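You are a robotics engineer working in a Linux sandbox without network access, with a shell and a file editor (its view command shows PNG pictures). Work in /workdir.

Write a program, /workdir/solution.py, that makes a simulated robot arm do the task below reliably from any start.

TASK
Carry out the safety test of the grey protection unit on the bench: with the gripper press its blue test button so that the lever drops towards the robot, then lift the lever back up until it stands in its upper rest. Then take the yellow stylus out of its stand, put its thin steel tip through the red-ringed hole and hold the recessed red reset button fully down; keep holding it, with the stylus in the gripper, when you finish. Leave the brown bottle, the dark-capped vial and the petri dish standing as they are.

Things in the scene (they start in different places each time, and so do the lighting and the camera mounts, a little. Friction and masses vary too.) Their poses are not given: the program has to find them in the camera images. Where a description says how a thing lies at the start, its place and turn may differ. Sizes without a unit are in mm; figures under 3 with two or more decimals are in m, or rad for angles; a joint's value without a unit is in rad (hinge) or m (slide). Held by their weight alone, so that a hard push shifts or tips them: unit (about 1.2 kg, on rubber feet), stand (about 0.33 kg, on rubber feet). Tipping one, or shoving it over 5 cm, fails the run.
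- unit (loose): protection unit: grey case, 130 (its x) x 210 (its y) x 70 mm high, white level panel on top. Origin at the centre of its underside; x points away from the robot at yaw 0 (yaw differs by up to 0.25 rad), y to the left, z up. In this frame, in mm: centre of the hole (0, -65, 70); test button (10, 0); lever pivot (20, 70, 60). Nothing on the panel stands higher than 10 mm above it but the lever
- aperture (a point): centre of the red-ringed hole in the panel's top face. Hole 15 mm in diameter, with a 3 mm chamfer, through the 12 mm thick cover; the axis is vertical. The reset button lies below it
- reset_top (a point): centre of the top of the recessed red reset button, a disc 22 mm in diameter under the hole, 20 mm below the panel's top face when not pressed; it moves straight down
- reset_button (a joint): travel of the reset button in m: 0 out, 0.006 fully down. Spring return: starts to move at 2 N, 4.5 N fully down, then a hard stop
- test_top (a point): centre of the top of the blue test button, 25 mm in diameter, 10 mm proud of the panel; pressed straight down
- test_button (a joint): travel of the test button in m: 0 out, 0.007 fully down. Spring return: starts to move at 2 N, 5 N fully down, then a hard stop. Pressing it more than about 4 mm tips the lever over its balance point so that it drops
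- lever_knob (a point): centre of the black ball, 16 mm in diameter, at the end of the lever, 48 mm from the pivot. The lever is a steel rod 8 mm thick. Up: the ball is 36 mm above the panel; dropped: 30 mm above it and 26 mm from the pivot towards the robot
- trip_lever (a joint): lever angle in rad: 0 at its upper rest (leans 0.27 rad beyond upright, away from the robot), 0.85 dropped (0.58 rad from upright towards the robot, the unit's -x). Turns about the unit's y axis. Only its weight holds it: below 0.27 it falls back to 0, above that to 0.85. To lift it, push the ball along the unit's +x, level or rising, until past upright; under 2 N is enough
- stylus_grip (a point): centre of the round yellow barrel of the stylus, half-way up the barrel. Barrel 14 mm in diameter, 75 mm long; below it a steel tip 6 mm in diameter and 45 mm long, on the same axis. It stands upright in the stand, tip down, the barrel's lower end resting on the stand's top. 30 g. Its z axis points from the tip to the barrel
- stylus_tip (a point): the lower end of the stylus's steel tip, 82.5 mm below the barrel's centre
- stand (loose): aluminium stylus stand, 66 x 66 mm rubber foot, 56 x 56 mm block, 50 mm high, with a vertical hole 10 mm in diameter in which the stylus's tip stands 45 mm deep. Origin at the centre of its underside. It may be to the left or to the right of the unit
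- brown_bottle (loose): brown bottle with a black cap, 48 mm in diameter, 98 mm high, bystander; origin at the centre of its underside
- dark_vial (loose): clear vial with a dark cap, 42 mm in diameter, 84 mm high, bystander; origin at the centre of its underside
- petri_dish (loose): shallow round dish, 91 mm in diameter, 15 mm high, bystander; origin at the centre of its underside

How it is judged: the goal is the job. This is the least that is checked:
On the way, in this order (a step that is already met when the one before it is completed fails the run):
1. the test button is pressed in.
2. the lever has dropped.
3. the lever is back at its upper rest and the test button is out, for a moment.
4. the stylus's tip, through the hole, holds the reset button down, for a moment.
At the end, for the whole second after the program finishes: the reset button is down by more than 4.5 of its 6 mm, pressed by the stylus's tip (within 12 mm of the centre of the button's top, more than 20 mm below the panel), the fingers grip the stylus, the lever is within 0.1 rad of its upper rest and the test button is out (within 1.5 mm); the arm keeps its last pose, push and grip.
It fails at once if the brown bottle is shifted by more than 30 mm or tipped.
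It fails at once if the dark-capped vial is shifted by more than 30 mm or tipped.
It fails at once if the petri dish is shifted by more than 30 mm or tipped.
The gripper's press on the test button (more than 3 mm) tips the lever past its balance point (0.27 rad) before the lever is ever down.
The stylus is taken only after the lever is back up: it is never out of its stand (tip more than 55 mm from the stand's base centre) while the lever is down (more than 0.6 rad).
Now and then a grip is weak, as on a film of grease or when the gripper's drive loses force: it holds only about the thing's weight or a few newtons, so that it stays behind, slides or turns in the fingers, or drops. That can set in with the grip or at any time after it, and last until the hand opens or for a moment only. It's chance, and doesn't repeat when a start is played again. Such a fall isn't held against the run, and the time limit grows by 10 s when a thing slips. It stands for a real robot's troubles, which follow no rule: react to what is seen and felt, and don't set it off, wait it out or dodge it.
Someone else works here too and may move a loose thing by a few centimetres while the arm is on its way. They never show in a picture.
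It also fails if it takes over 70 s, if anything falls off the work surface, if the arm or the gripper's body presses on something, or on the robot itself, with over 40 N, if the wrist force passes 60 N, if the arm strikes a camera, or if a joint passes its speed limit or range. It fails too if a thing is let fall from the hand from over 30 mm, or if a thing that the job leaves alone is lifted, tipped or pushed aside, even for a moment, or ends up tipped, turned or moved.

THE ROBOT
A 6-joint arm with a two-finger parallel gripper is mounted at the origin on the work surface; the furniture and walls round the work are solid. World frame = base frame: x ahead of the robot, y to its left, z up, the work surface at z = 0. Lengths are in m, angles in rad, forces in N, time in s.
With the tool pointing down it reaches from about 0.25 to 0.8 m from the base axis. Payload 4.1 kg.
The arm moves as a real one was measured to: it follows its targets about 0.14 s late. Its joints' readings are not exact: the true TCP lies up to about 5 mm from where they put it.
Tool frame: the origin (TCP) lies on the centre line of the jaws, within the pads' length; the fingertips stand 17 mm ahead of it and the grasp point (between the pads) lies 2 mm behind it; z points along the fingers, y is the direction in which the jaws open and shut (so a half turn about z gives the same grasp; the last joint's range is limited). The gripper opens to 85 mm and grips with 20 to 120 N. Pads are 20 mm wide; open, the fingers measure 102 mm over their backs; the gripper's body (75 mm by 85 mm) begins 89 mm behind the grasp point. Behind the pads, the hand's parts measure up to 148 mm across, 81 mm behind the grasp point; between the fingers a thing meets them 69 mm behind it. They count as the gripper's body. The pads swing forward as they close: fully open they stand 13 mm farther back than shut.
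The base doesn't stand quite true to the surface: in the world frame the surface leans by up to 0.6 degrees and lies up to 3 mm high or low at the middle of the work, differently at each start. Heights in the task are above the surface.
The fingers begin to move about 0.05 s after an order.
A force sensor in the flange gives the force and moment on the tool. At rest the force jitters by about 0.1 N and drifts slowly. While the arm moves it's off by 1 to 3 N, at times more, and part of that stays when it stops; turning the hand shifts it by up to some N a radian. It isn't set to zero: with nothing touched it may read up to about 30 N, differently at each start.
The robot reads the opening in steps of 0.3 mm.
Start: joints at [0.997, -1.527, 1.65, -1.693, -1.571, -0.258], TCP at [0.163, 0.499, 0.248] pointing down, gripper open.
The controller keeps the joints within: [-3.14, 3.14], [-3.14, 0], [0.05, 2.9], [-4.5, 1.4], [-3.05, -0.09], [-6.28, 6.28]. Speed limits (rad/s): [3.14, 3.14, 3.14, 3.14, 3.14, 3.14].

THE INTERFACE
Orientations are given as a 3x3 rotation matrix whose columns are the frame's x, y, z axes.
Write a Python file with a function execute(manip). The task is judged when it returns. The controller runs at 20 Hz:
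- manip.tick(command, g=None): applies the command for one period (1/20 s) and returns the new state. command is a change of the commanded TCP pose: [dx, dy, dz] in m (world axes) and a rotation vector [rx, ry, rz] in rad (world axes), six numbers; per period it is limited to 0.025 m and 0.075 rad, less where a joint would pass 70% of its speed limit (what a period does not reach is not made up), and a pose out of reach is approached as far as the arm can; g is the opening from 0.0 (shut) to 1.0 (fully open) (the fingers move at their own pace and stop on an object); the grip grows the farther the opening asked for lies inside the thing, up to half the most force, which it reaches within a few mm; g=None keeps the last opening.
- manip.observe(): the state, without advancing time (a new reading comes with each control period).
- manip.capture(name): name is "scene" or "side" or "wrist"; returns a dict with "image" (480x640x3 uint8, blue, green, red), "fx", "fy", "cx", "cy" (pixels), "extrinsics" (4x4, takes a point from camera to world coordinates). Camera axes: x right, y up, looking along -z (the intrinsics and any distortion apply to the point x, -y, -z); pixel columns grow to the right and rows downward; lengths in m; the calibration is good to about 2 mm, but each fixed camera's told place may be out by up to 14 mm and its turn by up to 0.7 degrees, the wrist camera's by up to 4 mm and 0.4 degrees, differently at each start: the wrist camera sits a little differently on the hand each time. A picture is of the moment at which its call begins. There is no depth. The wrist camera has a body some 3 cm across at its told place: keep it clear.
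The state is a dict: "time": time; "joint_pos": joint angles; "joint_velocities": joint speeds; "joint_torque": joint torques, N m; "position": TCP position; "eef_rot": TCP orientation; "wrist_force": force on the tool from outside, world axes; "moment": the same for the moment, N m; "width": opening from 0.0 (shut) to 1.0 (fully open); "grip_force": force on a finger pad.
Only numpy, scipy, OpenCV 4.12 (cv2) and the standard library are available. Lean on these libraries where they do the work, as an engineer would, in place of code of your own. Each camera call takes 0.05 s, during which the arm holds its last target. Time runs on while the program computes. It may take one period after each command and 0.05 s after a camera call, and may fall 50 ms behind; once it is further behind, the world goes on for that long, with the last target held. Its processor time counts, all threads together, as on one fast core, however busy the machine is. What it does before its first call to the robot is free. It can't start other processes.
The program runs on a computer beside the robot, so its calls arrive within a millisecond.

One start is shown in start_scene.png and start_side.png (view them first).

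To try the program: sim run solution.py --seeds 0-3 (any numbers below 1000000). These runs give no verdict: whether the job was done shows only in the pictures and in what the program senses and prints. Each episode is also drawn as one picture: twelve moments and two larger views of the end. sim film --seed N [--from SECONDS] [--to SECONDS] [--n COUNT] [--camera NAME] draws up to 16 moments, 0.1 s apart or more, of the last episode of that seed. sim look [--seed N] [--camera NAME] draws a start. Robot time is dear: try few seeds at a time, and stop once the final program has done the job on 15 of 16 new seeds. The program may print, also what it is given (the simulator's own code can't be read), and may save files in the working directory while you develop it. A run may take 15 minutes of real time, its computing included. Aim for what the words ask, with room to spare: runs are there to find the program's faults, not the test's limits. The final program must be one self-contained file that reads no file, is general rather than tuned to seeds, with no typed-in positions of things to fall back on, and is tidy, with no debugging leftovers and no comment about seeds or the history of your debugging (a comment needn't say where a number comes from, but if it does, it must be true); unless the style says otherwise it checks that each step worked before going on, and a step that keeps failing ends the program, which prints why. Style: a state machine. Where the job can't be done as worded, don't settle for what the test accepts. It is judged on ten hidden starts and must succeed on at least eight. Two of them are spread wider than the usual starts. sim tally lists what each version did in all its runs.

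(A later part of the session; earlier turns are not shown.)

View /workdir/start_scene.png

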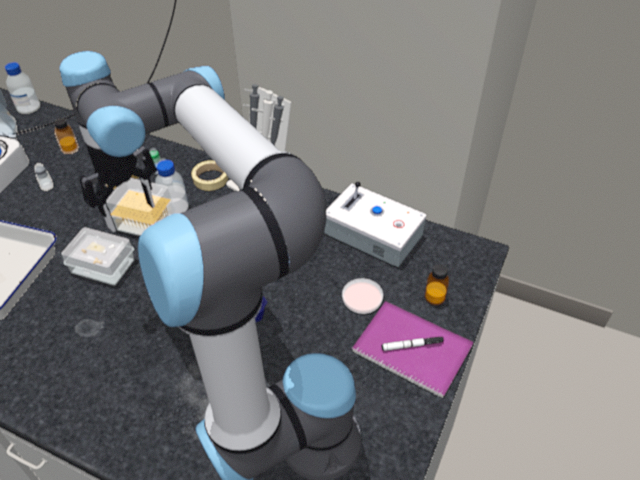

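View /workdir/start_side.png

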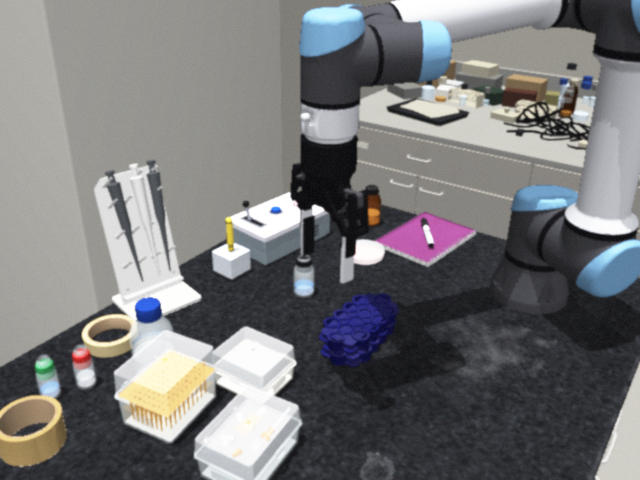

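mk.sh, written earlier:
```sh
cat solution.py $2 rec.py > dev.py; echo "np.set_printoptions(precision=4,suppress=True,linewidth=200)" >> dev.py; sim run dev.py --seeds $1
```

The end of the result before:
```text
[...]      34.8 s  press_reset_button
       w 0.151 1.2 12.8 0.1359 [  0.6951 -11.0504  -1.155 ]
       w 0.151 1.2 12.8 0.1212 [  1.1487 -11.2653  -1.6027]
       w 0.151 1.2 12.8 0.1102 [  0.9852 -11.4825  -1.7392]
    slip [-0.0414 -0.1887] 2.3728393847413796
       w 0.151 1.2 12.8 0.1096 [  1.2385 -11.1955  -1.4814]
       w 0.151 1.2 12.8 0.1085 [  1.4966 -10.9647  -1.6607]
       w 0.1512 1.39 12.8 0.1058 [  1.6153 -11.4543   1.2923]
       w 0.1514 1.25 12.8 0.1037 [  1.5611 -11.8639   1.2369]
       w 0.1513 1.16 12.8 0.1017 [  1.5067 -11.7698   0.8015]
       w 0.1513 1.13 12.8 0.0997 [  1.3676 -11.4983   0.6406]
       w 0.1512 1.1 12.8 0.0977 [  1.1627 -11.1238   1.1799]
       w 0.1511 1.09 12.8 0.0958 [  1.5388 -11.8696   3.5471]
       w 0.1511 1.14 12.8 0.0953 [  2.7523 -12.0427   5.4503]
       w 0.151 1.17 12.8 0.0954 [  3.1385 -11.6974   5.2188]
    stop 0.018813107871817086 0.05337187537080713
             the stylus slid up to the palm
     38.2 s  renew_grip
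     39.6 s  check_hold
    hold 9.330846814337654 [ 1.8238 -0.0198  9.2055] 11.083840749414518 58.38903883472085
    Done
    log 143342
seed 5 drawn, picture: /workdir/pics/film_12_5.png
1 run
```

```bash
cd /workdir; python3 crop.py d/s_143342.pkl -7,-6,-5,-1; sim film --seed 5 --from 26 --to 41 --n 8 --camera side
```

View /workdir/m.png

View /workdir/pics/film_12_5.png

```text
picture: /workdir/pics/part_0_5.png
```

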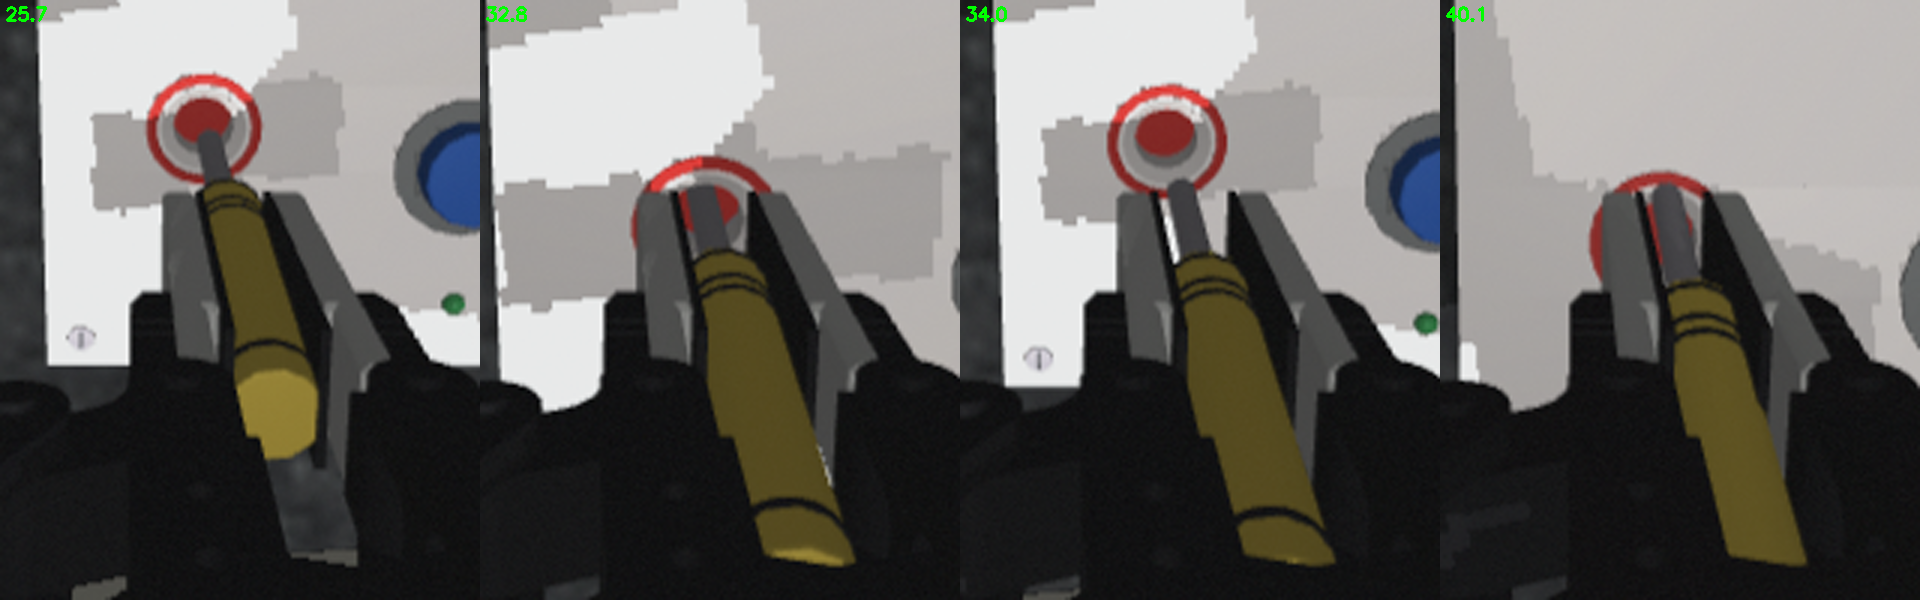

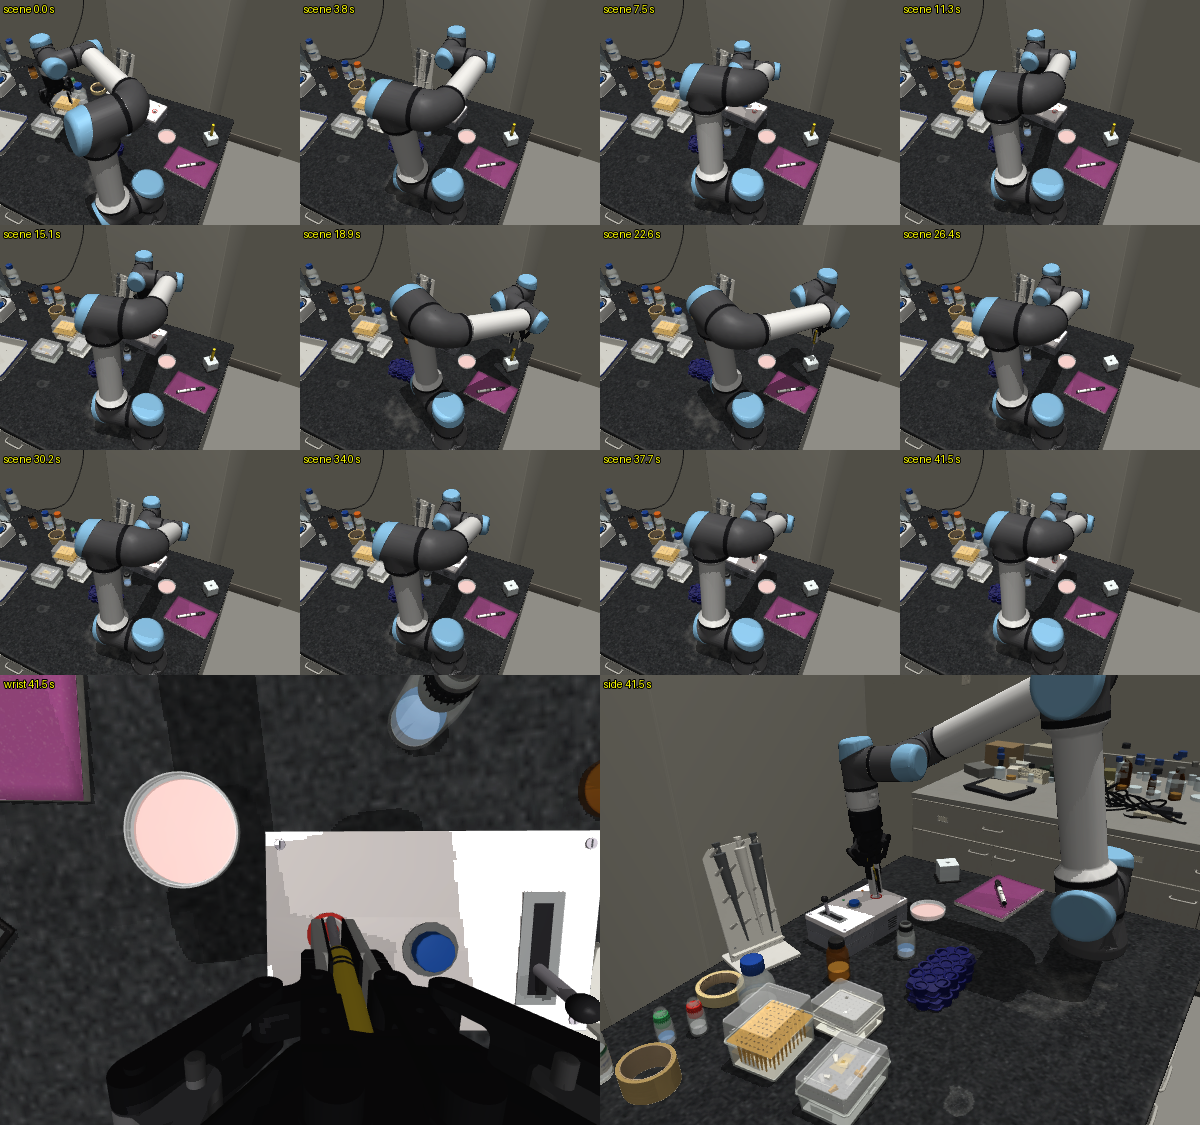

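```bash
cd /workdir; cat > e3.py <<'E'
import ed
from ed import *
rep("PALM = 0.071\n","")
repdef('slipped','''
def slipped(held, pivot, slide, turn):
    """`held` after sliding along the stylus's axis and turning about a point of the tool frame."""
    centre, axis = held_pose(held)
    centre = pivot + rotation([0.0, turn, 0.0]) @ (centre + slide * axis - pivot)
    return np.array([centre[0], centre[2], held[2] + turn])
''')
rep('''def fit_slip(view, position, rot, held):
    """How far the stylus has slid and turned since it lay as `held`, or None if it isn't in the hand.''','''def fit_held(view, position, rot, held, pivot):
    """How the stylus lies in the fingers, having slipped from `held`; None if it isn't there.''')
rep("held_pose(slipped(held, *x))","held_pose(slipped(held, pivot, *x))")
rep("return fit.x * doubts if error < 6.0 else None","return slipped(held, pivot, *fit.x * doubts) if error < 6.0 else None")
repdef('sight_held','''
    def sight_held(self, pivot=(0.0, 0.0, 0.0)):
        """Updates the stylus's place in the fingers; returns how far its tip has slipped (inf if gone)."""
        state = self.manip.observe()
        held = fit_held(self.look(), np.array(state["position"]), np.array(state["eef_rot"]), self.gripped, pivot)
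        if held is None or not self.fingers_on_barrel():
            return np.inf
        before, self.held = self.tip_offset(), held
        return np.linalg.norm(self.tip_offset() - before)

    def fingers_on_barrel(self):
        return 0.09 < self.arm.state["width"] < 0.2
''')
rep('''self.arm.state["width"] < 0.2 and self.sight_held() < 0.015''','''self.sight_held() < 0.015''')
rep('''def feel_down(self, lowest, stop_force):
        """Creeps down, giving way sideways, until something resists or the height `lowest` is reached.

        Returns the height at which it resisted (None if nothing did) and the unloaded force reading.
        """
        unloaded = self.wait(3)
        while self.target[2] > lowest:
''','''def feel_down(self, lowest, stop_force, alarm=lambda: False):
        """Creeps down, giving way sideways, until something resists, `lowest` is reached or `alarm` is true.

        Returns the height at which it resisted (None if nothing did) and the unloaded force reading.
        """
        unloaded = self.wait(3)
        periods = 0
        while self.target[2] > lowest:
            periods += 1
''')
rep('''            sideways = max(np.linalg''','''            if periods % 5 == 0 and alarm():
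                break
            sideways = max(np.linalg''')
repdef('press_reset_button','''
    def press_reset_button(self):
        """Feels its way through the hole down to the button's hard stop, watching the stylus in the fingers."""
        hole = on_unit(self.unit, HOLE)
        if not self.move_tip(hole + 0.008 * UP, speed=0.1, limit=7.0):
            return self.setback("the tip hit something above the hole", self.back_off)
        reaches = [np.linalg.norm(self.tip_offset())]

        def pushed_back():
            gone = self.sight_held() == np.inf
            reaches.append(np.linalg.norm(self.tip_offset()))
            return gone or reaches[-1] < max(reaches) - 0.004

        fingers_down = low_grip(hole, self.arm.rot, -0.004)[2]
        stop, self.unloaded = self.arm.feel_down(fingers_down, 7.5, pushed_back)
        if stop is not None:
            self.arm.push(HOLD_FORCE, self.unloaded)
            return self.check_hold
        if self.tip_on_button() and pushed_back():
            return self.setback("the stylus slides up in the fingers", self.renew_grip)
        return self.setback("the button's hard stop was not felt", self.back_off)

    def tip_on_button(self):
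        """Whether the stylus is seen in the fingers with its tip as deep as the reset button."""
        if self.sight_held() == np.inf:
            return False
        depth = on_unit(self.unit, HOLE)[2] - self.tip()[2]
        print('depth', depth) #DEV
        return RESET_DEPTH - 0.008 < depth < RESET_DEPTH + RESET_TRAVEL + 0.010
''')
repdef('renew_grip','''
    def renew_grip(self):
        """Grips afresh while the tip stands on the button, quicker than the stylus can topple.

        If that has not helped, lets the stylus lean over in the hole and picks it up from there.
        """
        self.arm.settle()
        if self.visits["renew_grip"] > 1:
            self.arm.wait(12, OPEN)
            return self.find_stylus
        self.gripped = self.held
        self.arm.wait(2, OPEN)
        self.arm.wait(7, SHUT)
        if self.sight_held(pivot=self.tip_offset()) == np.inf:
            self.arm.wait(8, OPEN)
            return self.setback("the stylus has toppled in the hole", self.find_stylus)
        self.gripped = self.held
        return self.back_off
''')
repdef('check_hold','''
    def check_hold(self):
        """Finishes if the tip is deep in the hole and the push stays well above the button's spring force."""
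        before = self.held
        load = min((self.arm.wait(3) - self.unloaded)[2] for _ in range(3))
        print('hold', load, self.arm.force - self.unloaded, self.arm.state['width']*85, self.arm.state['grip_force']) #DEV
        if not self.tip_on_button():
            return self.setback("the tip is not on the reset button", self.back_off)
        if load < 7.0 or np.linalg.norm((self.held - before)[:2]) > 0.003:
            return self.setback("the push on the reset button does not last", self.renew_grip)
        return None
''')
rep('''    def back_off(self):
        self.sight_held()
''','''    def back_off(self):
''')
rep('''            raise Failure(f"{name} was tried''','''            raise Failure(f"{name} was tried''')
save()
E
python3 e3.py; sed -i 's/def fd(lowest,f):/def fd(lowest,f,*a):/; s/return old(lowest,f)/return old(lowest,f,*a)/; s/s.last%5==0/s.last%10==0/' xw.py
cat > xd.py <<'E'

# emulated drop: the fingers are opened for a moment at a given period after the stylus has been drawn
def execute(manip):
    class W:
        n=None
        def observe(s): return manip.observe()
        def capture(s,n): return manip.capture(n)
        def tick(s,c,g=None):
            if s.n is not None:
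                s.n-=1
                if -6<s.n<=0: g=.17
                if s.n==-6: g=0; print('dropped at',manip.observe()['position'])
            return manip.tick(c,g)
    w=W(); j=Job(w); old=j.carry_stylus
    def carry_stylus():
        if w.n is None: w.n=DROP
        return old()
    j.carry_stylus=carry_stylus
    try: j.run(); print('Done')
    except Failure as e: print('Stopped',e)
    j.look()
E
bash mk.sh 6 xw.py | grep -v -e '^    ring' -e lever; (echo DROP=22; cat xd.py) > x.py;  bash mk.sh 7 x.py | grep -v -e lever
```

```text
seed 6: ran (37.5 s)
  peaks (forces smoothed over 0.04 s; joint_speed as a share of its limit): {'wrist_N': 15.89, 'joint_speed': 0.39}
  printed:
      0.0 s  find_unit
      2.2 s  calibrate_camera
    mount [-0.0003  0.0012  0.0003 -0.0002  0.0001 -0.0015] [0.5336 0.2062 0.0015 0.0574] 0.2983818034778096 [4, 4, 4]
      6.0 s  press_test_button
    too_low -0.0019328910129755295
     15.8 s  find_stylus
    barrel [ 0.4264 -0.1112  0.0869] [-0.027  -0.0442 -0.9987] 0.2846463338450569
     17.3 s  grip_stylus
    barrel [ 0.4251 -0.1093  0.0869] [-0.0328 -0.049  -0.9983] 0.21232449105816972
    barrel [ 0.4247 -0.1091  0.0877] [-0.0375 -0.051  -0.998 ] 0.20195964767506389
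    grip [ 0.0004 -0.0088  0.0235] 4.715316579937839e-05 11.083840749414518 58.36314121261239
    slip [-0.0005 -0.0018] 2.010192418358695
     20.7 s  draw_stylus
    slip [-0.0005 -0.0019] 2.0943935062034336
    slip [-0.0005 -0.0013] 2.1188411155602207
     22.6 s  carry_stylus
     24.3 s  aim_at_hole
    slip [-0.0005 -0.0016] 2.1321132620702294
    slip [-0.0004 -0.0014] 2.04095821280773
     24.9 s  press_reset_button
       w 0.1524 0.03 13.2 0.1239 [-7.8497  6.5154  1.5736]
    slip [0.0014 0.    ] 1.9264462848208719
       w 0.1512 1.2 12.8 0.1223 [-7.9232  6.7308  3.439 ]
    slip [0.0011 0.0036] 1.9107685600623443
    slip [-0.0008  0.0041] 1.960532975672858
       w 0.1513 1.25 12.8 0.1183 [-8.345   6.6902  3.5107]
    slip [-0.0027  0.0034] 2.0665640036263073
    slip [-0.0029  0.0051] 2.0852867527495196
    depth 0.025014589263906012
    slip [-0.0036  0.0021] 2.006444746932804
             the stylus slides up in the fingers
     29.2 s  renew_grip
    slip [-0.0084 -0.0581] 0.9161014890013135
     29.9 s  back_off
     31.1 s  aim_at_hole
    slip [-0.0004 -0.002 ] 1.0702542536781738
     31.1 s  press_reset_button
    slip [-0.0003 -0.0015] 0.9843274954494733
    slip [-0.0004 -0.0021] 0.9904127089996004
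    slip [-0.0003 -0.0006] 0.9889659025673714
    slip [-0.0003 -0.0005] 0.9952077044524713
    slip [-0.0004 -0.0007] 1.032834157810237
    slip [-0.0003 -0.0004] 1.0078274378016079
    slip [-0.0003 -0.0003] 1.0151193657734863
    slip [-0.0001  0.0039] 1.016959685922963
    slip [-0.0001  0.0037] 1.104238327778354
    slip [0.0001 0.0058] 1.0989619097539234
     35.6 s  check_hold
    hold 8.175298547167403 [-2.0669 -0.1695  8.4771] 11.083840749414518 59.0807864908129
    slip [0.    0.005] 1.0713790605863842
    depth 0.022740972885565
    Done
    log 144456
seed 6 drawn, picture: /workdir/pics/film_13_6.png
1 run
seed 7: ran (53.05 s)
  peaks (forces smoothed over 0.04 s; joint_speed as a share of its limit): {'wrist_N': 20.91, 'joint_speed': 0.43}
  printed:
      0.0 s  find_unit
      2.2 s  calibrate_camera
    mount [ 0.0021  0.0011  0.0003  0.001   0.0026 -0.0002] [ 0.4519  0.0551 -0.0005  0.2076] 0.2199876340089304 [4, 4, 4]
      6.2 s  press_test_button
    ring [0.0004 0.     0.    ]
    ring [-0.0001  0.      0.    ]
    too_low -0.0005282258892061048
    ring [0.0011 0.0008 0.    ]
     16.0 s  find_stylus
    barrel [0.394  0.3648 0.0865] [ 0.0064 -0.0114 -0.9999] 0.18820937131510795
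     17.4 s  grip_stylus
    barrel [0.3969 0.3632 0.0862] [ 0.0062  0.0134 -0.9999] 0.1480040143448944
    barrel [0.3968 0.363  0.0875] [-0.0027  0.0039 -1.    ] 0.21936445313163955
    grip [ 0.0002 -0.0092 -0.0007] -4.83560570261601e-05 11.083840749414518 58.39539350476116
    slip [0.0004 0.0021] 1.8221184182960874
     21.1 s  draw_stylus
    slip [0.0003 0.0018] 1.8062693026242826
    slip [0.0003 0.0018] 1.7967387700262503
     23.0 s  carry_stylus
    dropped at [0.4081 0.133  0.1927]
     25.6 s  aim_at_hole
    slip [0.1162 0.0174] 167.18902115030357
             the stylus has fallen
     25.6 s  find_stylus
    barrel [0.3998 0.2205 0.0879] [ 0.0113 -0.5409 -0.841 ] 0.44139955769856104
    posts [[ 0.3968  0.363   0.042   0.049 ]
     [ 0.4711  0.1305  0.018   0.121 ]
     [ 0.4756 -0.1129  0.03    0.097 ]
     [ 0.3454  0.1856  0.028   0.083 ]
     [ 0.2862  0.1053  0.046   0.014 ]]
    barrel [0.3985 0.247  0.0141] [ 0.0554 -0.9978 -0.0353] 0.7459840463634585
    barrel [0.3985 0.247  0.0141] [ 0.0552 -0.9979 -0.0326] 0.7464849151600402
    barrel [0.3985 0.247  0.0142] [ 0.0546 -0.9981 -0.0267] 0.7469674240028544
    contrast 1.3888888888888888
    contrast 59.388888888888886
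    contrast 1.2777777777777777
    contrast 67.33333333333333
     29.2 s  pick_up_stylus
    plan (array([0.3985, 0.247 , 0.0141]), array([ 0.0554, -0.9978, -0.0353])) 4.76789618546412 -0.62 0.012
    barrel [0.3966 0.2446 0.0134] [ 0.0804 -0.9644 -0.2518] 1.788785463919116
             the fallen stylus has moved
     33.1 s  find_stylus
    barrel [0.4    0.2206 0.0879] [ 0.0206 -0.5397 -0.8416] 0.432664746205226
    posts [[ 0.3968  0.363   0.042   0.049 ]
     [ 0.471   0.1305  0.018   0.121 ]
     [ 0.4757 -0.1129  0.03    0.097 ]
     [ 0.3454  0.1857  0.028   0.083 ]
     [ 0.2863  0.1054  0.046   0.014 ]]
    barrel [0.3986 0.2471 0.0141] [ 0.056  -0.9977 -0.0374] 0.7140653119421186
    barrel [0.3986 0.2471 0.0142] [ 0.055  -0.9981 -0.0262] 0.7161790806264138
    barrel [0.3986 0.2471 0.0141] [ 0.0561 -0.9977 -0.0391] 0.7137058841867274
    contrast 1.1666666666666667
    contrast 58.77777777777778
    contrast 1.3333333333333333
    contrast 68.77777777777777
     38.5 s  pick_up_stylus
    plan (array([0.3986, 0.2471, 0.0141]), array([ 0.0561, -0.9977, -0.0391])) 4.768605472923532 -0.62 0.012
    barrel [0.3966 0.2446 0.0133] [ 0.08   -0.9678 -0.2387] 1.824604059514705
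             the fallen stylus has moved
     42.4 s  find_stylus
    barrel [0.4    0.2206 0.0879] [ 0.0206 -0.5397 -0.8416] 0.4326653820636177
    posts [[ 0.3968  0.363   0.042   0.049 ]
     [ 0.471   0.1305  0.018   0.121 ]
     [ 0.4757 -0.1129  0.03    0.097 ]
     [ 0.3454  0.1857  0.028   0.083 ]
     [ 0.2863  0.1054  0.046   0.014 ]]
    barrel [0.3986 0.2471 0.0142] [ 0.0548 -0.9982 -0.0226] 0.7269569194811574
    barrel [0.3986 0.2471 0.0142] [ 0.0548 -0.9982 -0.0225] 0.7270244595505787
    barrel [0.3986 0.2471 0.0142] [ 0.0551 -0.9981 -0.026 ] 0.7261381119358127
    contrast 1.2222222222222223
    contrast 59.27777777777778
    contrast 1.2777777777777777
    contrast 68.61111111111111
     47.8 s  pick_up_stylus
    plan (array([0.3986, 0.2471, 0.0142]), array([ 0.0551, -0.9981, -0.026 ])) 4.767566360864501 -0.62 0.012
    barrel [0.3966 0.2447 0.0134] [ 0.0826 -0.9648 -0.2498] 1.816283012496483
             the fallen stylus has moved
    Stopped find_stylus was tried 4 times; last trouble: the fallen stylus has moved
    log 144964
seed 7 drawn, picture: /workdir/pics/film_14_7.png
1 run
```

```bash
cd /workdir; cat > a.py <<'E'
import pickle,cv2,numpy as np,sys
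from solution import *
out=[]
sh=pickle.load(open(f'd/s_{sys.argv[1]}.pkl','rb'))
for i in map(int,sys.argv[2].split(',')):
    c=sh[i]; v=View(c,np.zeros(6)); h=max(v.hulls('yellow',5),key=cv2.contourArea)
    x,y=np.clip(h.mean(0).astype(int)-80,0,[480,320]); im=cv2.resize(c['image'][y:y+160,x:x+160],None,fx=4,fy=4,interpolation=0)
    cv2.polylines(im,[((h-[x,y])*4+2).astype(np.int32)],True,(0,0,255),1); out.append(np.vstack([c['image'],im]))
cv2.imwrite('m.png',np.hstack(out))
E
python3 a.py 144964 -4,-3,-2
```

View /workdir/m.png

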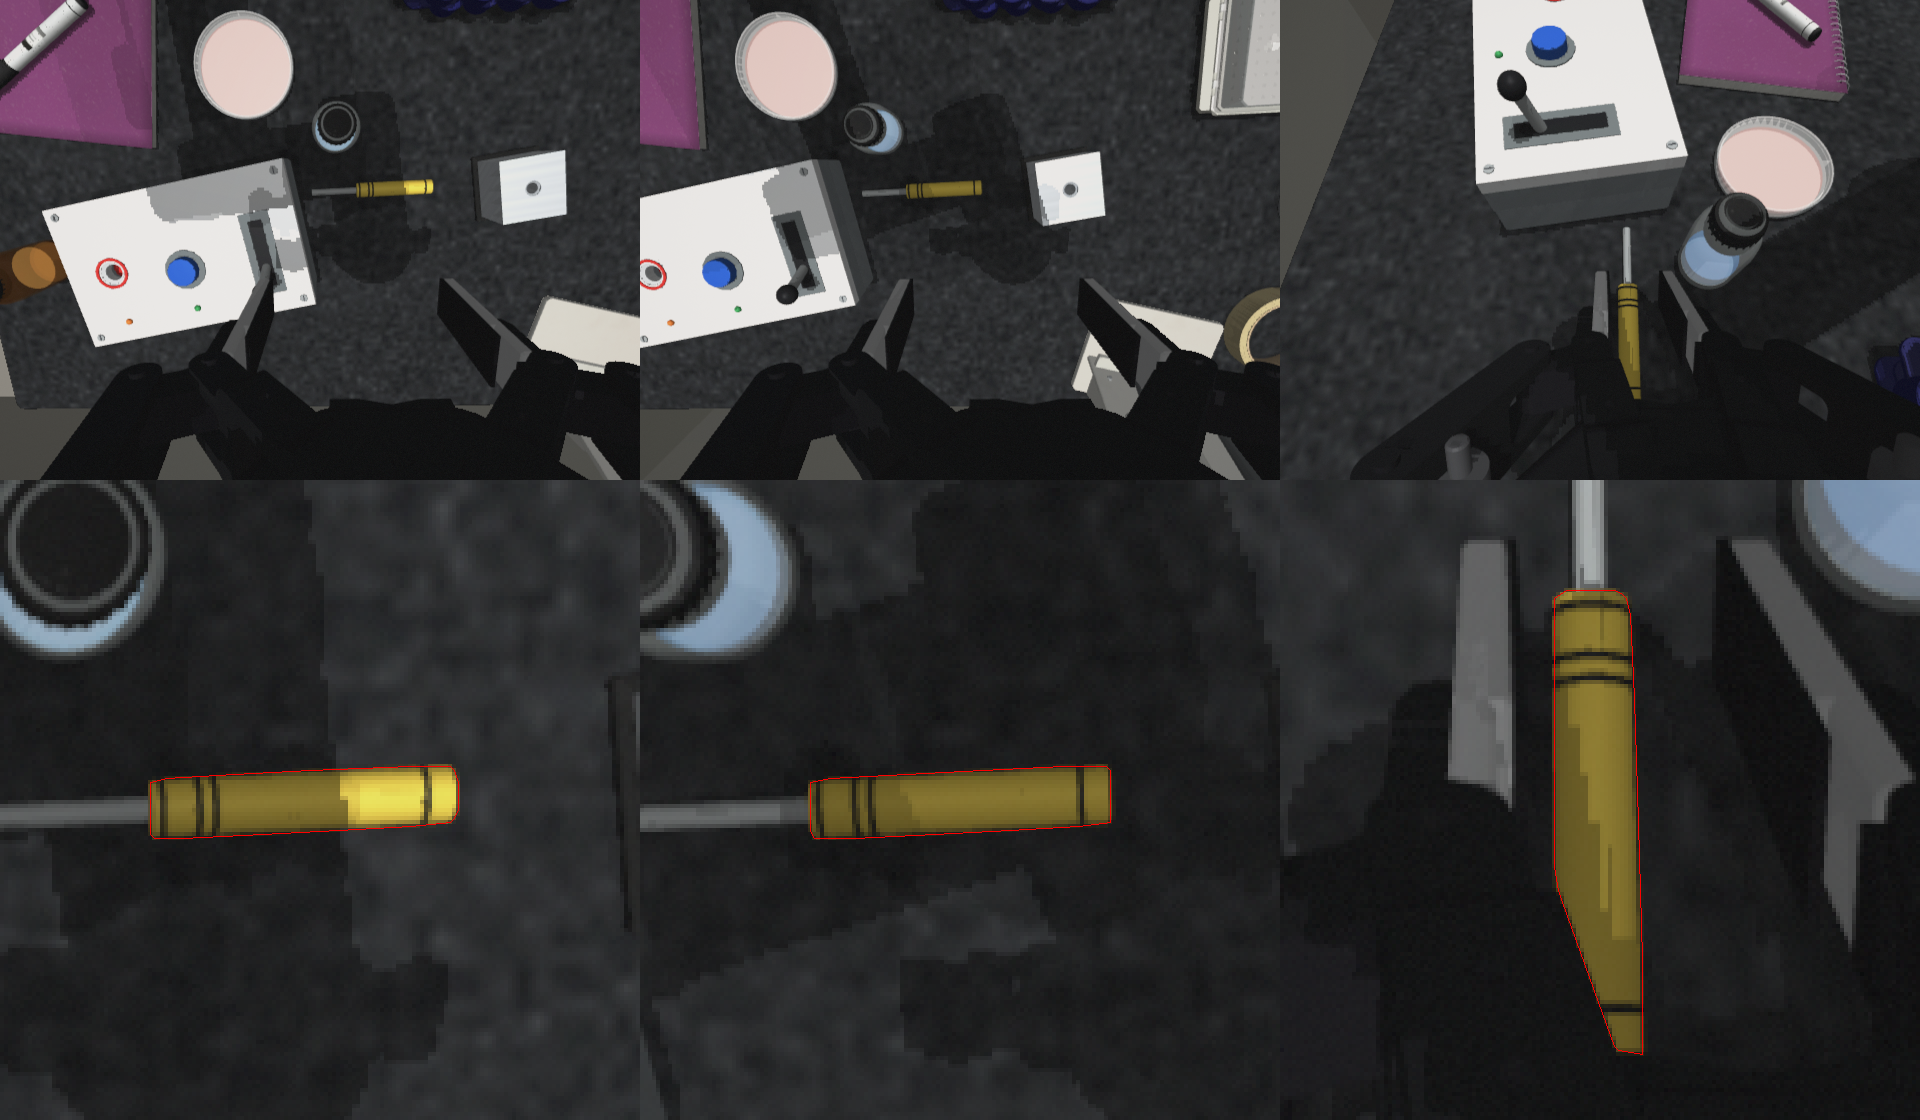

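```bash
cd /workdir; cat > e4.py <<'E'
import ed
from ed import *
rep("BARREL_RADIUS, TIP_DISTANCE = 0.007, 0.0825\nYELLOW_ENDS = (-0.0375, 0.0345)  # along that direction; the last 3 mm of the barrel look dark\n","BARREL_RADIUS, BARREL_HALF, TIP_DISTANCE = 0.007, 0.0375, 0.0825\n")
repdef('barrel_rims','''
def barrel_rims(centre, axis, eye):
    """Points on both ends of the yellow barrel. Seen end-on, a black ring hides its last 3 mm."""
    across = normalised(np.cross(axis, np.eye(3)[np.argmin(np.abs(axis))]))
    rim = centre + BARREL_RADIUS * CIRCLE @ np.array([across, np.cross(axis, across)])
    hidden = np.interp(normalised(centre - eye) @ axis, (0.6, 0.8), (0.0, 0.003))
    return np.r_[rim - BARREL_HALF * axis, rim + (BARREL_HALF - hidden) * axis]
''')
rep("barrel_rims(centre, axis))","barrel_rims(centre, axis, view.pos))")
rep('''    return (centre + sum(YELLOW_ENDS) * axis, -axis) if backwards else (centre, axis)''','''    if abs(axis[2]) < 0.06:
        axis = normalised(axis * (1.0, 1.0, 0.0))
    return centre, -axis if backwards else axis''')
repdef('fit_held','''
def fit_held(view, state, held, hidden, pivot, slide_doubt):
    """How the stylus lies in the fingers, having slipped from `held`, and how much of its outline is missing.

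    `hidden` is what the fingers hid of the outline before. They hide mostly its sides, so the fit goes by
    the ends. Returns None if the stylus isn't there.
    """
    doubts = np.array([slide_doubt, 0.1])

    def in_world(x):
        centre, axis = held_pose(slipped(held, pivot, *x * doubts))
        return state["position"] + state["eef_rot"] @ centre, state["eef_rot"] @ axis

    centre, axis = in_world(np.zeros(2))
    outline = nearest_outline(view, centre)
    if outline is None:
        return None
    lengthwise = normalised(view.project(centre + 0.01 * axis) - view.project(centre))
    weights = np.where(np.abs(CIRCLE @ lengthwise) > 0.96, 1.0, 0.1)
    fit = least_squares(lambda x: np.r_[weights * (outline_errors(view, outline, *in_world(x)) - hidden), x],
                        np.zeros(2), max_nfev=10, ftol=1e-3)
    missing = outline_errors(view, outline, *in_world(fit.x))
    print('slip', fit.x * doubts, np.abs(missing - hidden).mean()) #DEV
    return slipped(held, pivot, *fit.x * doubts) if np.abs(missing - hidden).mean() < 8.0 else None
''')
rep('''having slipped from `held`, and how much of its outline is missing.

    `hidden` is what the fingers hid of the outline before. They hide mostly its sides, so the fit goes by
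    the ends. Returns None if the stylus isn't there.''','''having slipped from `held`; None if it isn't there.

    `hidden` is what the fingers hid of its outline then. That is mostly the sides, so the fit goes by the ends.''')
rep('''def sight_held(self, pivot=(0.0, 0.0, 0.0)):''','''def sight_held(self, pivot=(0.0, 0.0, 0.0), slide_doubt=0.02):''')
rep('''fit_held(self.look(), np.array(state["position"]), np.array(state["eef_rot"]), self.gripped, pivot)''','''fit_held(self.look(), state, self.gripped, self.hidden, pivot, slide_doubt)''')
rep("pivot=self.tip_offset())","pivot=self.tip_offset(), slide_doubt=0.0003)")
repdef('shut_on','''
    def shut_on(self, centre, axis):
        """Shuts the fingers on the stylus, which is at this pose; True if they have it as expected."""
        position, rot = self.arm.position, self.arm.rot
        centre, axis = (centre - position) @ rot, axis @ rot
        self.gripped = self.held = np.array([centre[0], centre[2], np.arctan2(axis[0], axis[2])])
        self.arm.wait(8, SHUT)
        view = self.look()
        centre, axis = held_pose(self.held)
        centre, axis = position + rot @ centre, rot @ axis
        outline = nearest_outline(view, centre)
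        if outline is None or not self.fingers_on_barrel():
            return False
        self.hidden = outline_errors(view, outline, centre, axis)
        towards_tip = np.argmax(CIRCLE @ (view.project(centre + 0.01 * axis) - view.project(centre)))
        print('grip', self.held, self.hidden.round(1), self.hidden[towards_tip], self.arm.state['width']*85, self.arm.state['grip_force']) #DEV
        return abs(self.hidden[towards_tip]) < 10.0
''')
rep("        self.held = None          #","        self.hidden = None        # what they hid of its outline then\n        self.held = None          #")
s=ed.s; a=s.index('    def plan_pick'); b=s.index('    def feel_for_surface')
ed.s=s[:a]+'''    def plan_pick(self):
        """Position, yaw and lean for a grip that points as nearly to the tip as there is room for."""
        centre, axis = self.fallen
        heading, tilt = np.arctan2(axis[1], axis[0]), np.arccos(-axis[2])
        attitudes = [(heading, -min(tilt, lean)) for lean in (SLANT, 0.62, 0.3, 0.0)]
        if tilt < SLANT and axis[0] > 0:
            attitudes.insert(0, (heading + np.pi, tilt))
        hand = hand_points()
        for yaw, lean in attitudes:
            rot = hand_rotation(yaw, lean)
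            for along in (0.0, 0.012, -0.012, 0.024, -0.024):
                point = centre + along * axis
                position = point if tilt < STEEP else low_grip(point, rot, 0.004)
                wrist_reach = np.linalg.norm((position - 0.27 * rot[:, 2])[:2])
                if wrist_reach > 0.32 and clearance(position + hand @ rot.T, self.unit, self.posts) > 0.001:
                    return position, self.arm.nearest_yaw(yaw), lean
        raise Failure("the fallen stylus lies where the hand can't reach it without touching other things")

    def pick_up_stylus(self):
        position, yaw, lean = self.plan_pick()
        centre, axis = self.fallen
        steep = -axis[2] > np.cos(STEEP)
        print('plan', self.fallen, position, yaw, lean) #DEV
        self.arm.move(in_free_space(centre, 0.2), yaw, opening=NARROW, settle=False)
        self.arm.move(np.r_[position[:2], max(0.15, position[2] + 0.07)], lean=lean)
        if not self.arm.move(position + (0.0 if steep else 0.009) * UP, speed=0.12, limit=7.0):
            return self.setback("something is in the way of the fallen stylus", self.find_stylus)
        if not steep:
            centre = self.feel_for_surface(centre, axis)
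        if not self.shut_on(centre, axis):
            self.arm.wait(6, NARROW)
            return self.setback("the fingers missed the fallen stylus", self.find_stylus)
        self.arm.move(self.arm.target + 0.035 * (-axis if steep else UP), speed=0.1, settle=False)
        self.arm.rise(0.21, speed=0.25)
        if self.sight_held() == np.inf:
            return self.setback("the stylus has fallen again", self.find_stylus)
        return self.regrip_on_panel if self.held[2] > 1.05 else self.stand_stylus_up

'''+s[b:]
repdef('feel_for_surface','''
    def feel_for_surface(self, centre, axis):
        """Lowers the open fingertips onto what the stylus lies on and leaves them room to swing shut.

        Returns the barrel's centre, with its height as felt if it lies flat.
        """
        corner_depth = low_grip(np.zeros(3), self.arm.rot, 0.0)[2]
        expected = centre[2] - BARREL_RADIUS + corner_depth
        height, _ = self.arm.feel_down(expected - 0.006, 3.0)
        print('surface', height, expected) #DEV
        if height is None:
            return centre
        self.arm.move(np.r_[self.arm.target[:2], height + PAD_SWING + 0.001])
        lying_flat = abs(axis[2]) < 0.06 and abs(height + PAD_SWING - expected) < 0.004
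        return centre + (height + PAD_SWING - expected) * lying_flat * UP
''')
rep("HALF_PAD = 0.010\n","HALF_PAD = 0.010\nPAD_SWING = 0.0015  # how much farther back the pads stand at the opening NARROW than on the barrel\n")
rep("HOLD_FORCE = 9.5\n","HOLD_FORCE = 9.5\nSLANT = 0.78  # most lean of the hand over a fallen stylus\nSTEEP = 1.15  # a fallen stylus nearer than this to upright is propped up, tip down\n")
rep("if abs(axis[2]) > 0.4:","if abs(axis[2]) > np.cos(STEEP):")
rep('''        slanted = low_grip(centre, hand_rotation(yaw, -0.78), 0.001)
        self.arm.move(slanted, lean=-0.78,''','''        slanted = low_grip(centre, hand_rotation(yaw, -SLANT), 0.002)
        self.arm.move(slanted, lean=-SLANT,''')
rep("        self.feel_for_surface(slanted[2] - 0.012)\n","        centre = self.feel_for_surface(centre, axis)\n")
save()
E
python3 e4.py;  bash mk.sh 7 x.py | sed -n '1,2p;/carry_stylus/,$p'
```

```text
seed 7: ran (64.55 s)
  peaks (forces smoothed over 0.04 s; joint_speed as a share of its limit): {'wrist_N': 20.91, 'joint_speed': 0.44}
     22.9 s  carry_stylus
    dropped at [0.4081 0.133  0.1925]
     25.4 s  aim_at_hole
    slip [0.1226 0.0432] 166.27609028557072
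             the stylus has fallen
     25.4 s  find_stylus
    barrel [0.3952 0.2221 0.0875] [ 0.0534 -0.515  -0.8555] 0.3211215008222054
    posts [[ 0.3968  0.3631  0.042   0.049 ]
     [ 0.4711  0.1305  0.018   0.121 ]
     [ 0.4755 -0.1129  0.03    0.097 ]
     [ 0.3454  0.1856  0.028   0.083 ]
     [ 0.2862  0.1053  0.046   0.014 ]]
    barrel [0.3932 0.2501 0.0081] [ 0.0999 -0.995   0.0028] 0.36755478131527486
    barrel [0.3932 0.2501 0.0081] [ 0.0998 -0.995   0.0047] 0.36801318134126665
    barrel [0.3932 0.2501 0.0081] [ 0.1    -0.995   0.0017] 0.36730934227783346
    contrast 2.6666666666666665
    contrast 62.388888888888886
    contrast 1.4444444444444444
    contrast 65.77777777777777
     29.1 s  pick_up_stylus
    plan (array([0.3932, 0.2501, 0.0081]), array([ 0.1  , -0.995,  0.   ])) [0.3954 0.2279 0.0238] 4.812577651708312 -0.62
    surface 0.018549523125154323 0.02076157052077596
             the fingers missed the fallen stylus
     36.8 s  find_stylus
    barrel [0.3953 0.2222 0.0875] [ 0.0492 -0.5069 -0.8606] 0.3875900363415998
    posts [[ 0.3968  0.3631  0.042   0.049 ]
     [ 0.471   0.1305  0.018   0.121 ]
     [ 0.4757 -0.1129  0.03    0.097 ]
     [ 0.3455  0.1857  0.028   0.083 ]
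     [ 0.2863  0.1054  0.046   0.014 ]]
    barrel [0.3935 0.25   0.0085] [ 0.1098 -0.9932 -0.0383] 0.38256889560382934
    barrel [0.3935 0.25   0.0085] [ 0.1094 -0.9934 -0.0342] 0.3832290711364519
    barrel [0.3935 0.25   0.0085] [ 0.11   -0.9931 -0.0408] 0.3820621536545225
    contrast 2.3333333333333335
    contrast 62.166666666666664
    contrast 1.4444444444444444
    contrast 66.22222222222223
     42.2 s  pick_up_stylus
    plan (array([0.3935, 0.25  , 0.0085]), array([ 0.1101, -0.9939, -0.    ])) [0.3959 0.2279 0.0242] 4.822693975432433 -0.62
    surface 0.01840735039253264 0.02115526636220437
             the fingers missed the fallen stylus
     50.0 s  find_stylus
    barrel [0.3959 0.2222 0.0876] [ 0.0648 -0.5071 -0.8594] 0.3633955220681527
    posts [[ 0.3968  0.3631  0.042   0.049 ]
     [ 0.471   0.1305  0.018   0.121 ]
     [ 0.4757 -0.1129  0.03    0.097 ]
     [ 0.3454  0.1857  0.028   0.083 ]
     [ 0.2863  0.1054  0.046   0.014 ]]
    barrel [0.394  0.2503 0.0081] [ 0.1137 -0.9934 -0.0166] 0.30386509999123007
    barrel [0.394  0.2503 0.0081] [ 0.1134 -0.9935 -0.0127] 0.3047511717336792
    barrel [0.394  0.2503 0.008 ] [ 0.1139 -0.9933 -0.0186] 0.30349311213656543
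    contrast 2.7777777777777777
    contrast 64.55555555555556
    contrast 1.7222222222222223
    contrast 66.72222222222223
     55.5 s  pick_up_stylus
    plan (array([0.394 , 0.2503, 0.008 ]), array([ 0.1139, -0.9935, -0.    ])) [0.3966 0.2282 0.0237] 4.826579142376742 -0.62
    surface 0.018559633229760085 0.020694813134093708
             the fingers missed the fallen stylus
    Stopped find_stylus was tried 4 times; last trouble: the fingers missed the fallen stylus
    log 146156
seed 7 drawn, picture: /workdir/pics/film_15_7.png
1 run
```

```bash
cd /workdir; python3 sheet.py d/s_146156.pkl -10,-6,-2,-1; python3 -c "
import pickle,numpy as np
np.set_printoptions(precision=4,suppress=True)
for c,g,s in pickle.load(open('d/t_146156.pkl','rb')):
    if 35.2<s['time']<37.3: print(round(s['time'],2),g,s['position'],s['wrist_force'].round(1),round(s['width']*85,1),round(s['grip_force'],1))
"
```

View /workdir/m.png

```text
35.25 None [0.3954 0.2279 0.0233] [-0.8 -7.9  1.3] 27.4 0.0
35.3 None [0.3954 0.2279 0.0227] [-1.4 -7.9  1.6] 27.4 0.0
35.35 None [0.3954 0.2279 0.0219] [-0.9 -7.8  1.5] 27.4 0.0
35.4 None [0.3954 0.2279 0.0213] [-0.8 -8.   1.6] 27.4 0.0
35.45 None [0.3954 0.2279 0.0206] [-1.  -8.   1.5] 27.4 0.0
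35.5 None [0.3954 0.2279 0.0198] [-1.2 -8.1  1.4] 27.4 0.0
35.55 None [0.3954 0.2279 0.0191] [-1.  -7.6  1.6] 27.4 0.1
35.6 None [0.3955 0.2279 0.0185] [-2.8 -6.8  9.7] 27.4 4.2
35.65 None [0.3956 0.2279 0.0182] [-6.8 -5.7 19.5] 27.4 9.0
35.7 None [0.3956 0.2279 0.0183] [-6.3 -6.7 15.7] 27.4 7.3
35.75 None [0.3955 0.2279 0.0186] [-3.9 -7.6  7.9] 27.4 3.4
35.8 None [0.3954 0.2279 0.0191] [-1.6 -7.6  1.2] 27.4 0.2
35.85 None [0.3955 0.228  0.0198] [-1.6 -7.7  1.4] 27.4 0.0
35.9 None [0.3955 0.2279 0.0204] [-1.1 -7.8  1.3] 27.4 0.0
35.95 None [0.3955 0.2279 0.0207] [-1.1 -7.8  1.3] 27.4 0.0
36.0 None [0.3955 0.2279 0.0209] [-1.2 -7.7  0.8] 27.4 0.0
36.05 0.0 [0.3955 0.228  0.021 ] [-1.1 -7.7  0.9] 27.4 0.0
36.1 0.0 [0.3955 0.2279 0.021 ] [-0.9 -7.8  1.1] 21.1 0.0
36.15 0.0 [0.3954 0.2279 0.021 ] [-1.1 -7.8  1. ] 13.9 0.0
36.2 0.0 [0.3955 0.2279 0.0212] [-2. -7.  7.] 7.3 52.7
36.25 0.0 [0.3956 0.2279 0.0213] [-1.5 -7.6  4.7] 6.2 62.0
36.3 0.0 [0.3956 0.228  0.0213] [-1.4 -7.4  4.5] 6.2 62.0
36.35 0.0 [0.3956 0.2279 0.0213] [-1.5 -7.4  4.6] 6.2 62.0
36.4 0.0 [0.3956 0.2279 0.0213] [-1.3 -7.5  4.6] 6.2 62.0
36.5 0.32 [0.3956 0.228  0.0213] [-1.3 -7.5  4.5] 6.2 62.0
36.55 0.32 [0.3955 0.2279 0.0211] [-0.8 -7.8  0.7] 12.1 4.4
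36.6 0.32 [0.3955 0.2279 0.0211] [-1.3 -7.9  1. ] 19.7 0.0
36.65 0.32 [0.3954 0.2279 0.0211] [-1.1 -8.2  1. ] 26.3 0.0
36.7 0.32 [0.3955 0.2279 0.0211] [-1.  -7.9  1. ] 27.0 0.0
36.75 0.32 [0.3954 0.2279 0.0211] [-1.  -7.8  0.9] 27.4 0.0
36.8 None [0.3954 0.2279 0.0211] [-1.1 -7.9  0.9] 27.4 0.0
36.85 None [0.3954 0.2279 0.0215] [-1.6 -7.9  0.3] 27.4 0.0
36.9 None [0.3953 0.2278 0.0233] [-1.6 -7.4 -0. ] 27.4 0.0
36.95 None [0.3952 0.2278 0.0274] [-0.8 -6.6 -0.2] 27.4 0.0
37.0 None [0.3952 0.2278 0.0342] [-0.7 -7.1  0.3] 27.4 0.0
37.05 None [0.3953 0.2278 0.0436] [-0.1 -8.2  0.1] 27.4 0.0
37.1 None [0.3954 0.2279 0.0555] [-0.5 -8.6  1. ] 27.4 0.0
37.15 None [0.3956 0.228  0.0694] [-0.3 -8.7  0.9] 27.4 0.0
37.2 None [0.3958 0.2281 0.0849] [-0.9 -9.   1.5] 27.4 0.0
37.25 None [0.396  0.2282 0.1014] [-1.4 -7.1  1.7] 27.4 0.0
```

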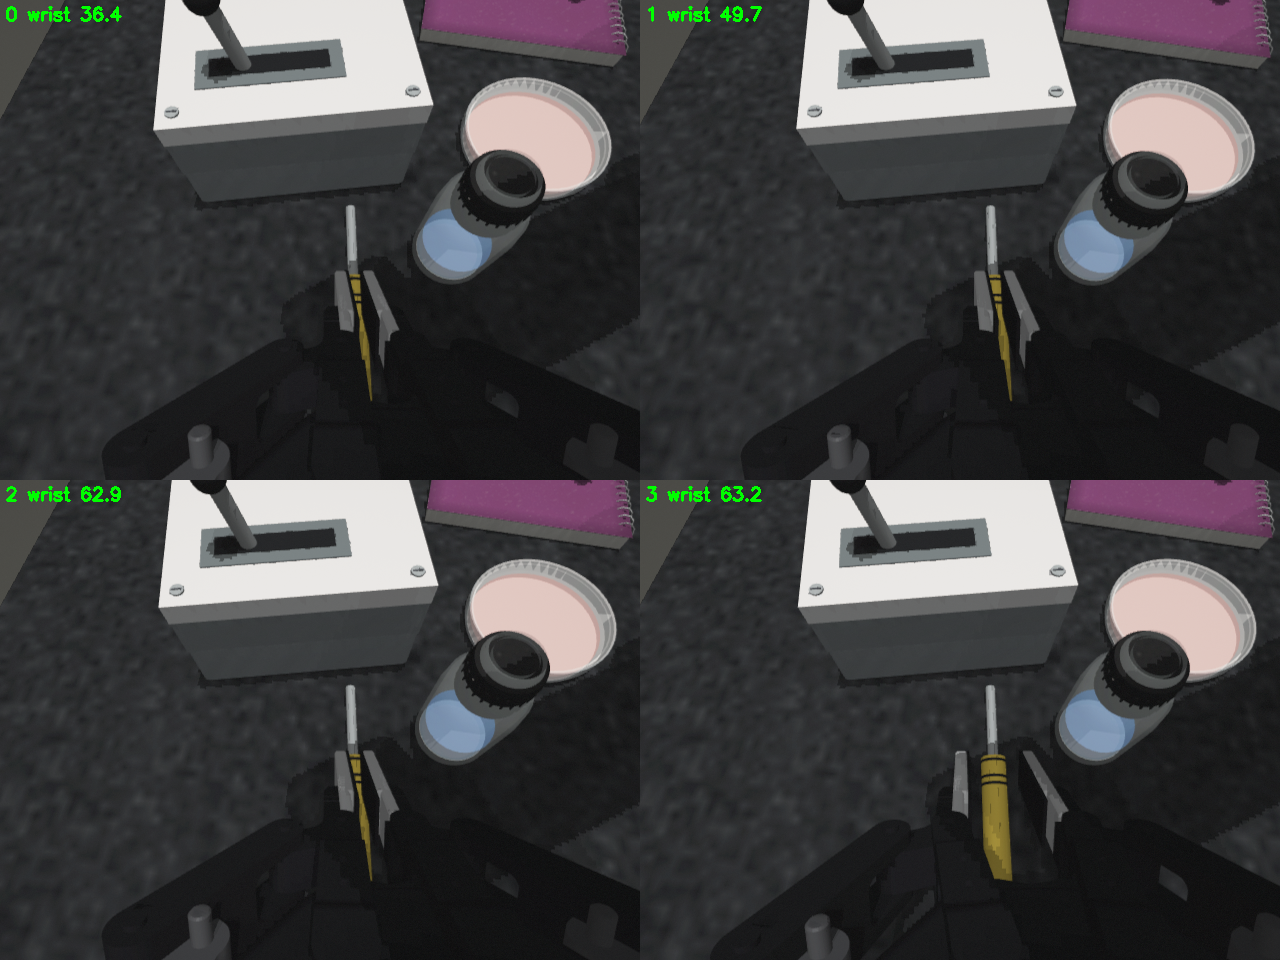

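```bash
cd /workdir; python3 -c "
import pickle,numpy as np
for c,g,s in pickle.load(open('d/t_146156.pkl','rb'))[150:152]: print(s['width'],s['grip_force'])
from ed import *
rep('0.09 < self.arm.state','0.035 < self.arm.state'); rep('PAD_SWING = 0.0015','PAD_SWING = 0.002'); save()"
bash mk.sh 7 x.py | sed -n '1,2p;/carry_stylus/,$p' | grep -v contrast
```

```text
0.0 0.0
0.0 0.0
seed 7: ran (62.95 s)
  peaks (forces smoothed over 0.04 s; joint_speed as a share of its limit): {'wrist_N': 20.91, 'joint_speed': 0.43}
     22.9 s  carry_stylus
    dropped at [0.4081 0.133  0.1925]
     25.4 s  aim_at_hole
    slip [0.1226 0.0432] 166.27609028557072
             the stylus has fallen
     25.4 s  find_stylus
    barrel [0.3952 0.2221 0.0875] [ 0.0534 -0.515  -0.8555] 0.3211215008222054
    posts [[ 0.3968  0.3631  0.042   0.049 ]
     [ 0.4711  0.1305  0.018   0.121 ]
     [ 0.4755 -0.1129  0.03    0.097 ]
     [ 0.3454  0.1856  0.028   0.083 ]
     [ 0.2862  0.1053  0.046   0.014 ]]
    barrel [0.3932 0.2501 0.0081] [ 0.0999 -0.995   0.0028] 0.36755478131527486
    barrel [0.3932 0.2501 0.0081] [ 0.0998 -0.995   0.0047] 0.36801318134126665
    barrel [0.3932 0.2501 0.0081] [ 0.1    -0.995   0.0017] 0.36730934227783346
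     29.1 s  pick_up_stylus
    plan (array([0.3932, 0.2501, 0.0081]), array([ 0.1  , -0.995,  0.   ])) [0.3954 0.2279 0.0238] 4.812577651708312 -0.62
    surface 0.018549523125154323 0.02076157052077596
    grip [-0.026  -0.0019  0.9508] [ 0.1  7.6 14.6 20.5 25.1 28.  29.9 34.7 38.3 39.4 37.8 33.5  9.   7.7  5.8  3.8  1.6 -0.2 -1.5 -1.8 -0.6  0.8  2.1  3.3] -1.4969547609833853 6.927400468384075 56.826390624046326
             the stylus has fallen again
     38.5 s  find_stylus
    barrel [0.3956 0.2227 0.0874] [ 0.0481 -0.5103 -0.8586] 0.36025232279550085
    posts [[ 0.3968  0.3631  0.042   0.049 ]
     [ 0.471   0.1305  0.018   0.121 ]
     [ 0.4757 -0.1129  0.03    0.097 ]
     [ 0.3454  0.1857  0.028   0.083 ]
     [ 0.2863  0.1054  0.046   0.014 ]]
    barrel [0.3936 0.2505 0.0081] [ 0.099  -0.995  -0.0138] 0.41112306863217446
    barrel [0.3936 0.2505 0.0081] [ 0.0988 -0.995  -0.0123] 0.4110083237681043
    barrel [0.3936 0.2505 0.008 ] [ 0.0992 -0.9949 -0.0162] 0.41127679086929786
     43.2 s  pick_up_stylus
    plan (array([0.3936, 0.2505, 0.0081]), array([ 0.0988, -0.9951, -0.    ])) [0.3958 0.2284 0.0237] 4.811380790985541 -0.62
    surface 0.01852338091436728 0.02071980439940622
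    grip [-0.026  -0.0019  0.9508] [ 0.   7.5 14.5 20.4 24.9 27.8 29.8 34.6 38.2 39.4 37.8 33.7  9.   7.8  6.   4.   1.5 -0.7 -1.3 -1.6 -0.5  0.9  2.6  4. ] -1.2689220039658267 6.234660421545668 61.663614213466644
    slip [-0.0003  0.0144] 0.22188289388912588
     52.5 s  stand_stylus_up
     55.5 s  aim_at_hole
    slip [-0.      0.0008] 0.13532921174204984
    slip [-0.      0.0003] 0.1373595590346944
    ring [-0.0008  0.0003  0.    ]
     56.2 s  press_reset_button
    slip [-0.      0.0001] 0.2313842603316892
    slip [-0.      0.0005] 0.23273918358012816
    slip [-0.      0.0001] 0.23305482538621755
    slip [-0. -0.] 0.23028789674655345
    slip [-0.0001  0.0014] 0.22073459448504865
    slip [-0.      0.0003] 0.2341437151575659
    slip [-0.      0.0002] 0.23445480911449254
    slip [-0.      0.0004] 0.23340658142863932
    slip [-0.      0.0014] 0.22556138575768495
    slip [-0.      0.0014] 0.22384170704099185
    slip [-0.0001  0.0038] 0.2585620297665206
     61.1 s  check_hold
    hold 9.157589110067446 [-0.4685 -0.1879  9.3333] 6.234660421545668 61.81935042142868
    slip [-0.0004  0.0262] 0.3278852480629215
    depth 0.024995470947254392
    Done
    log 146961
seed 7 drawn, picture: /workdir/pics/film_16_7.png
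1 run
```

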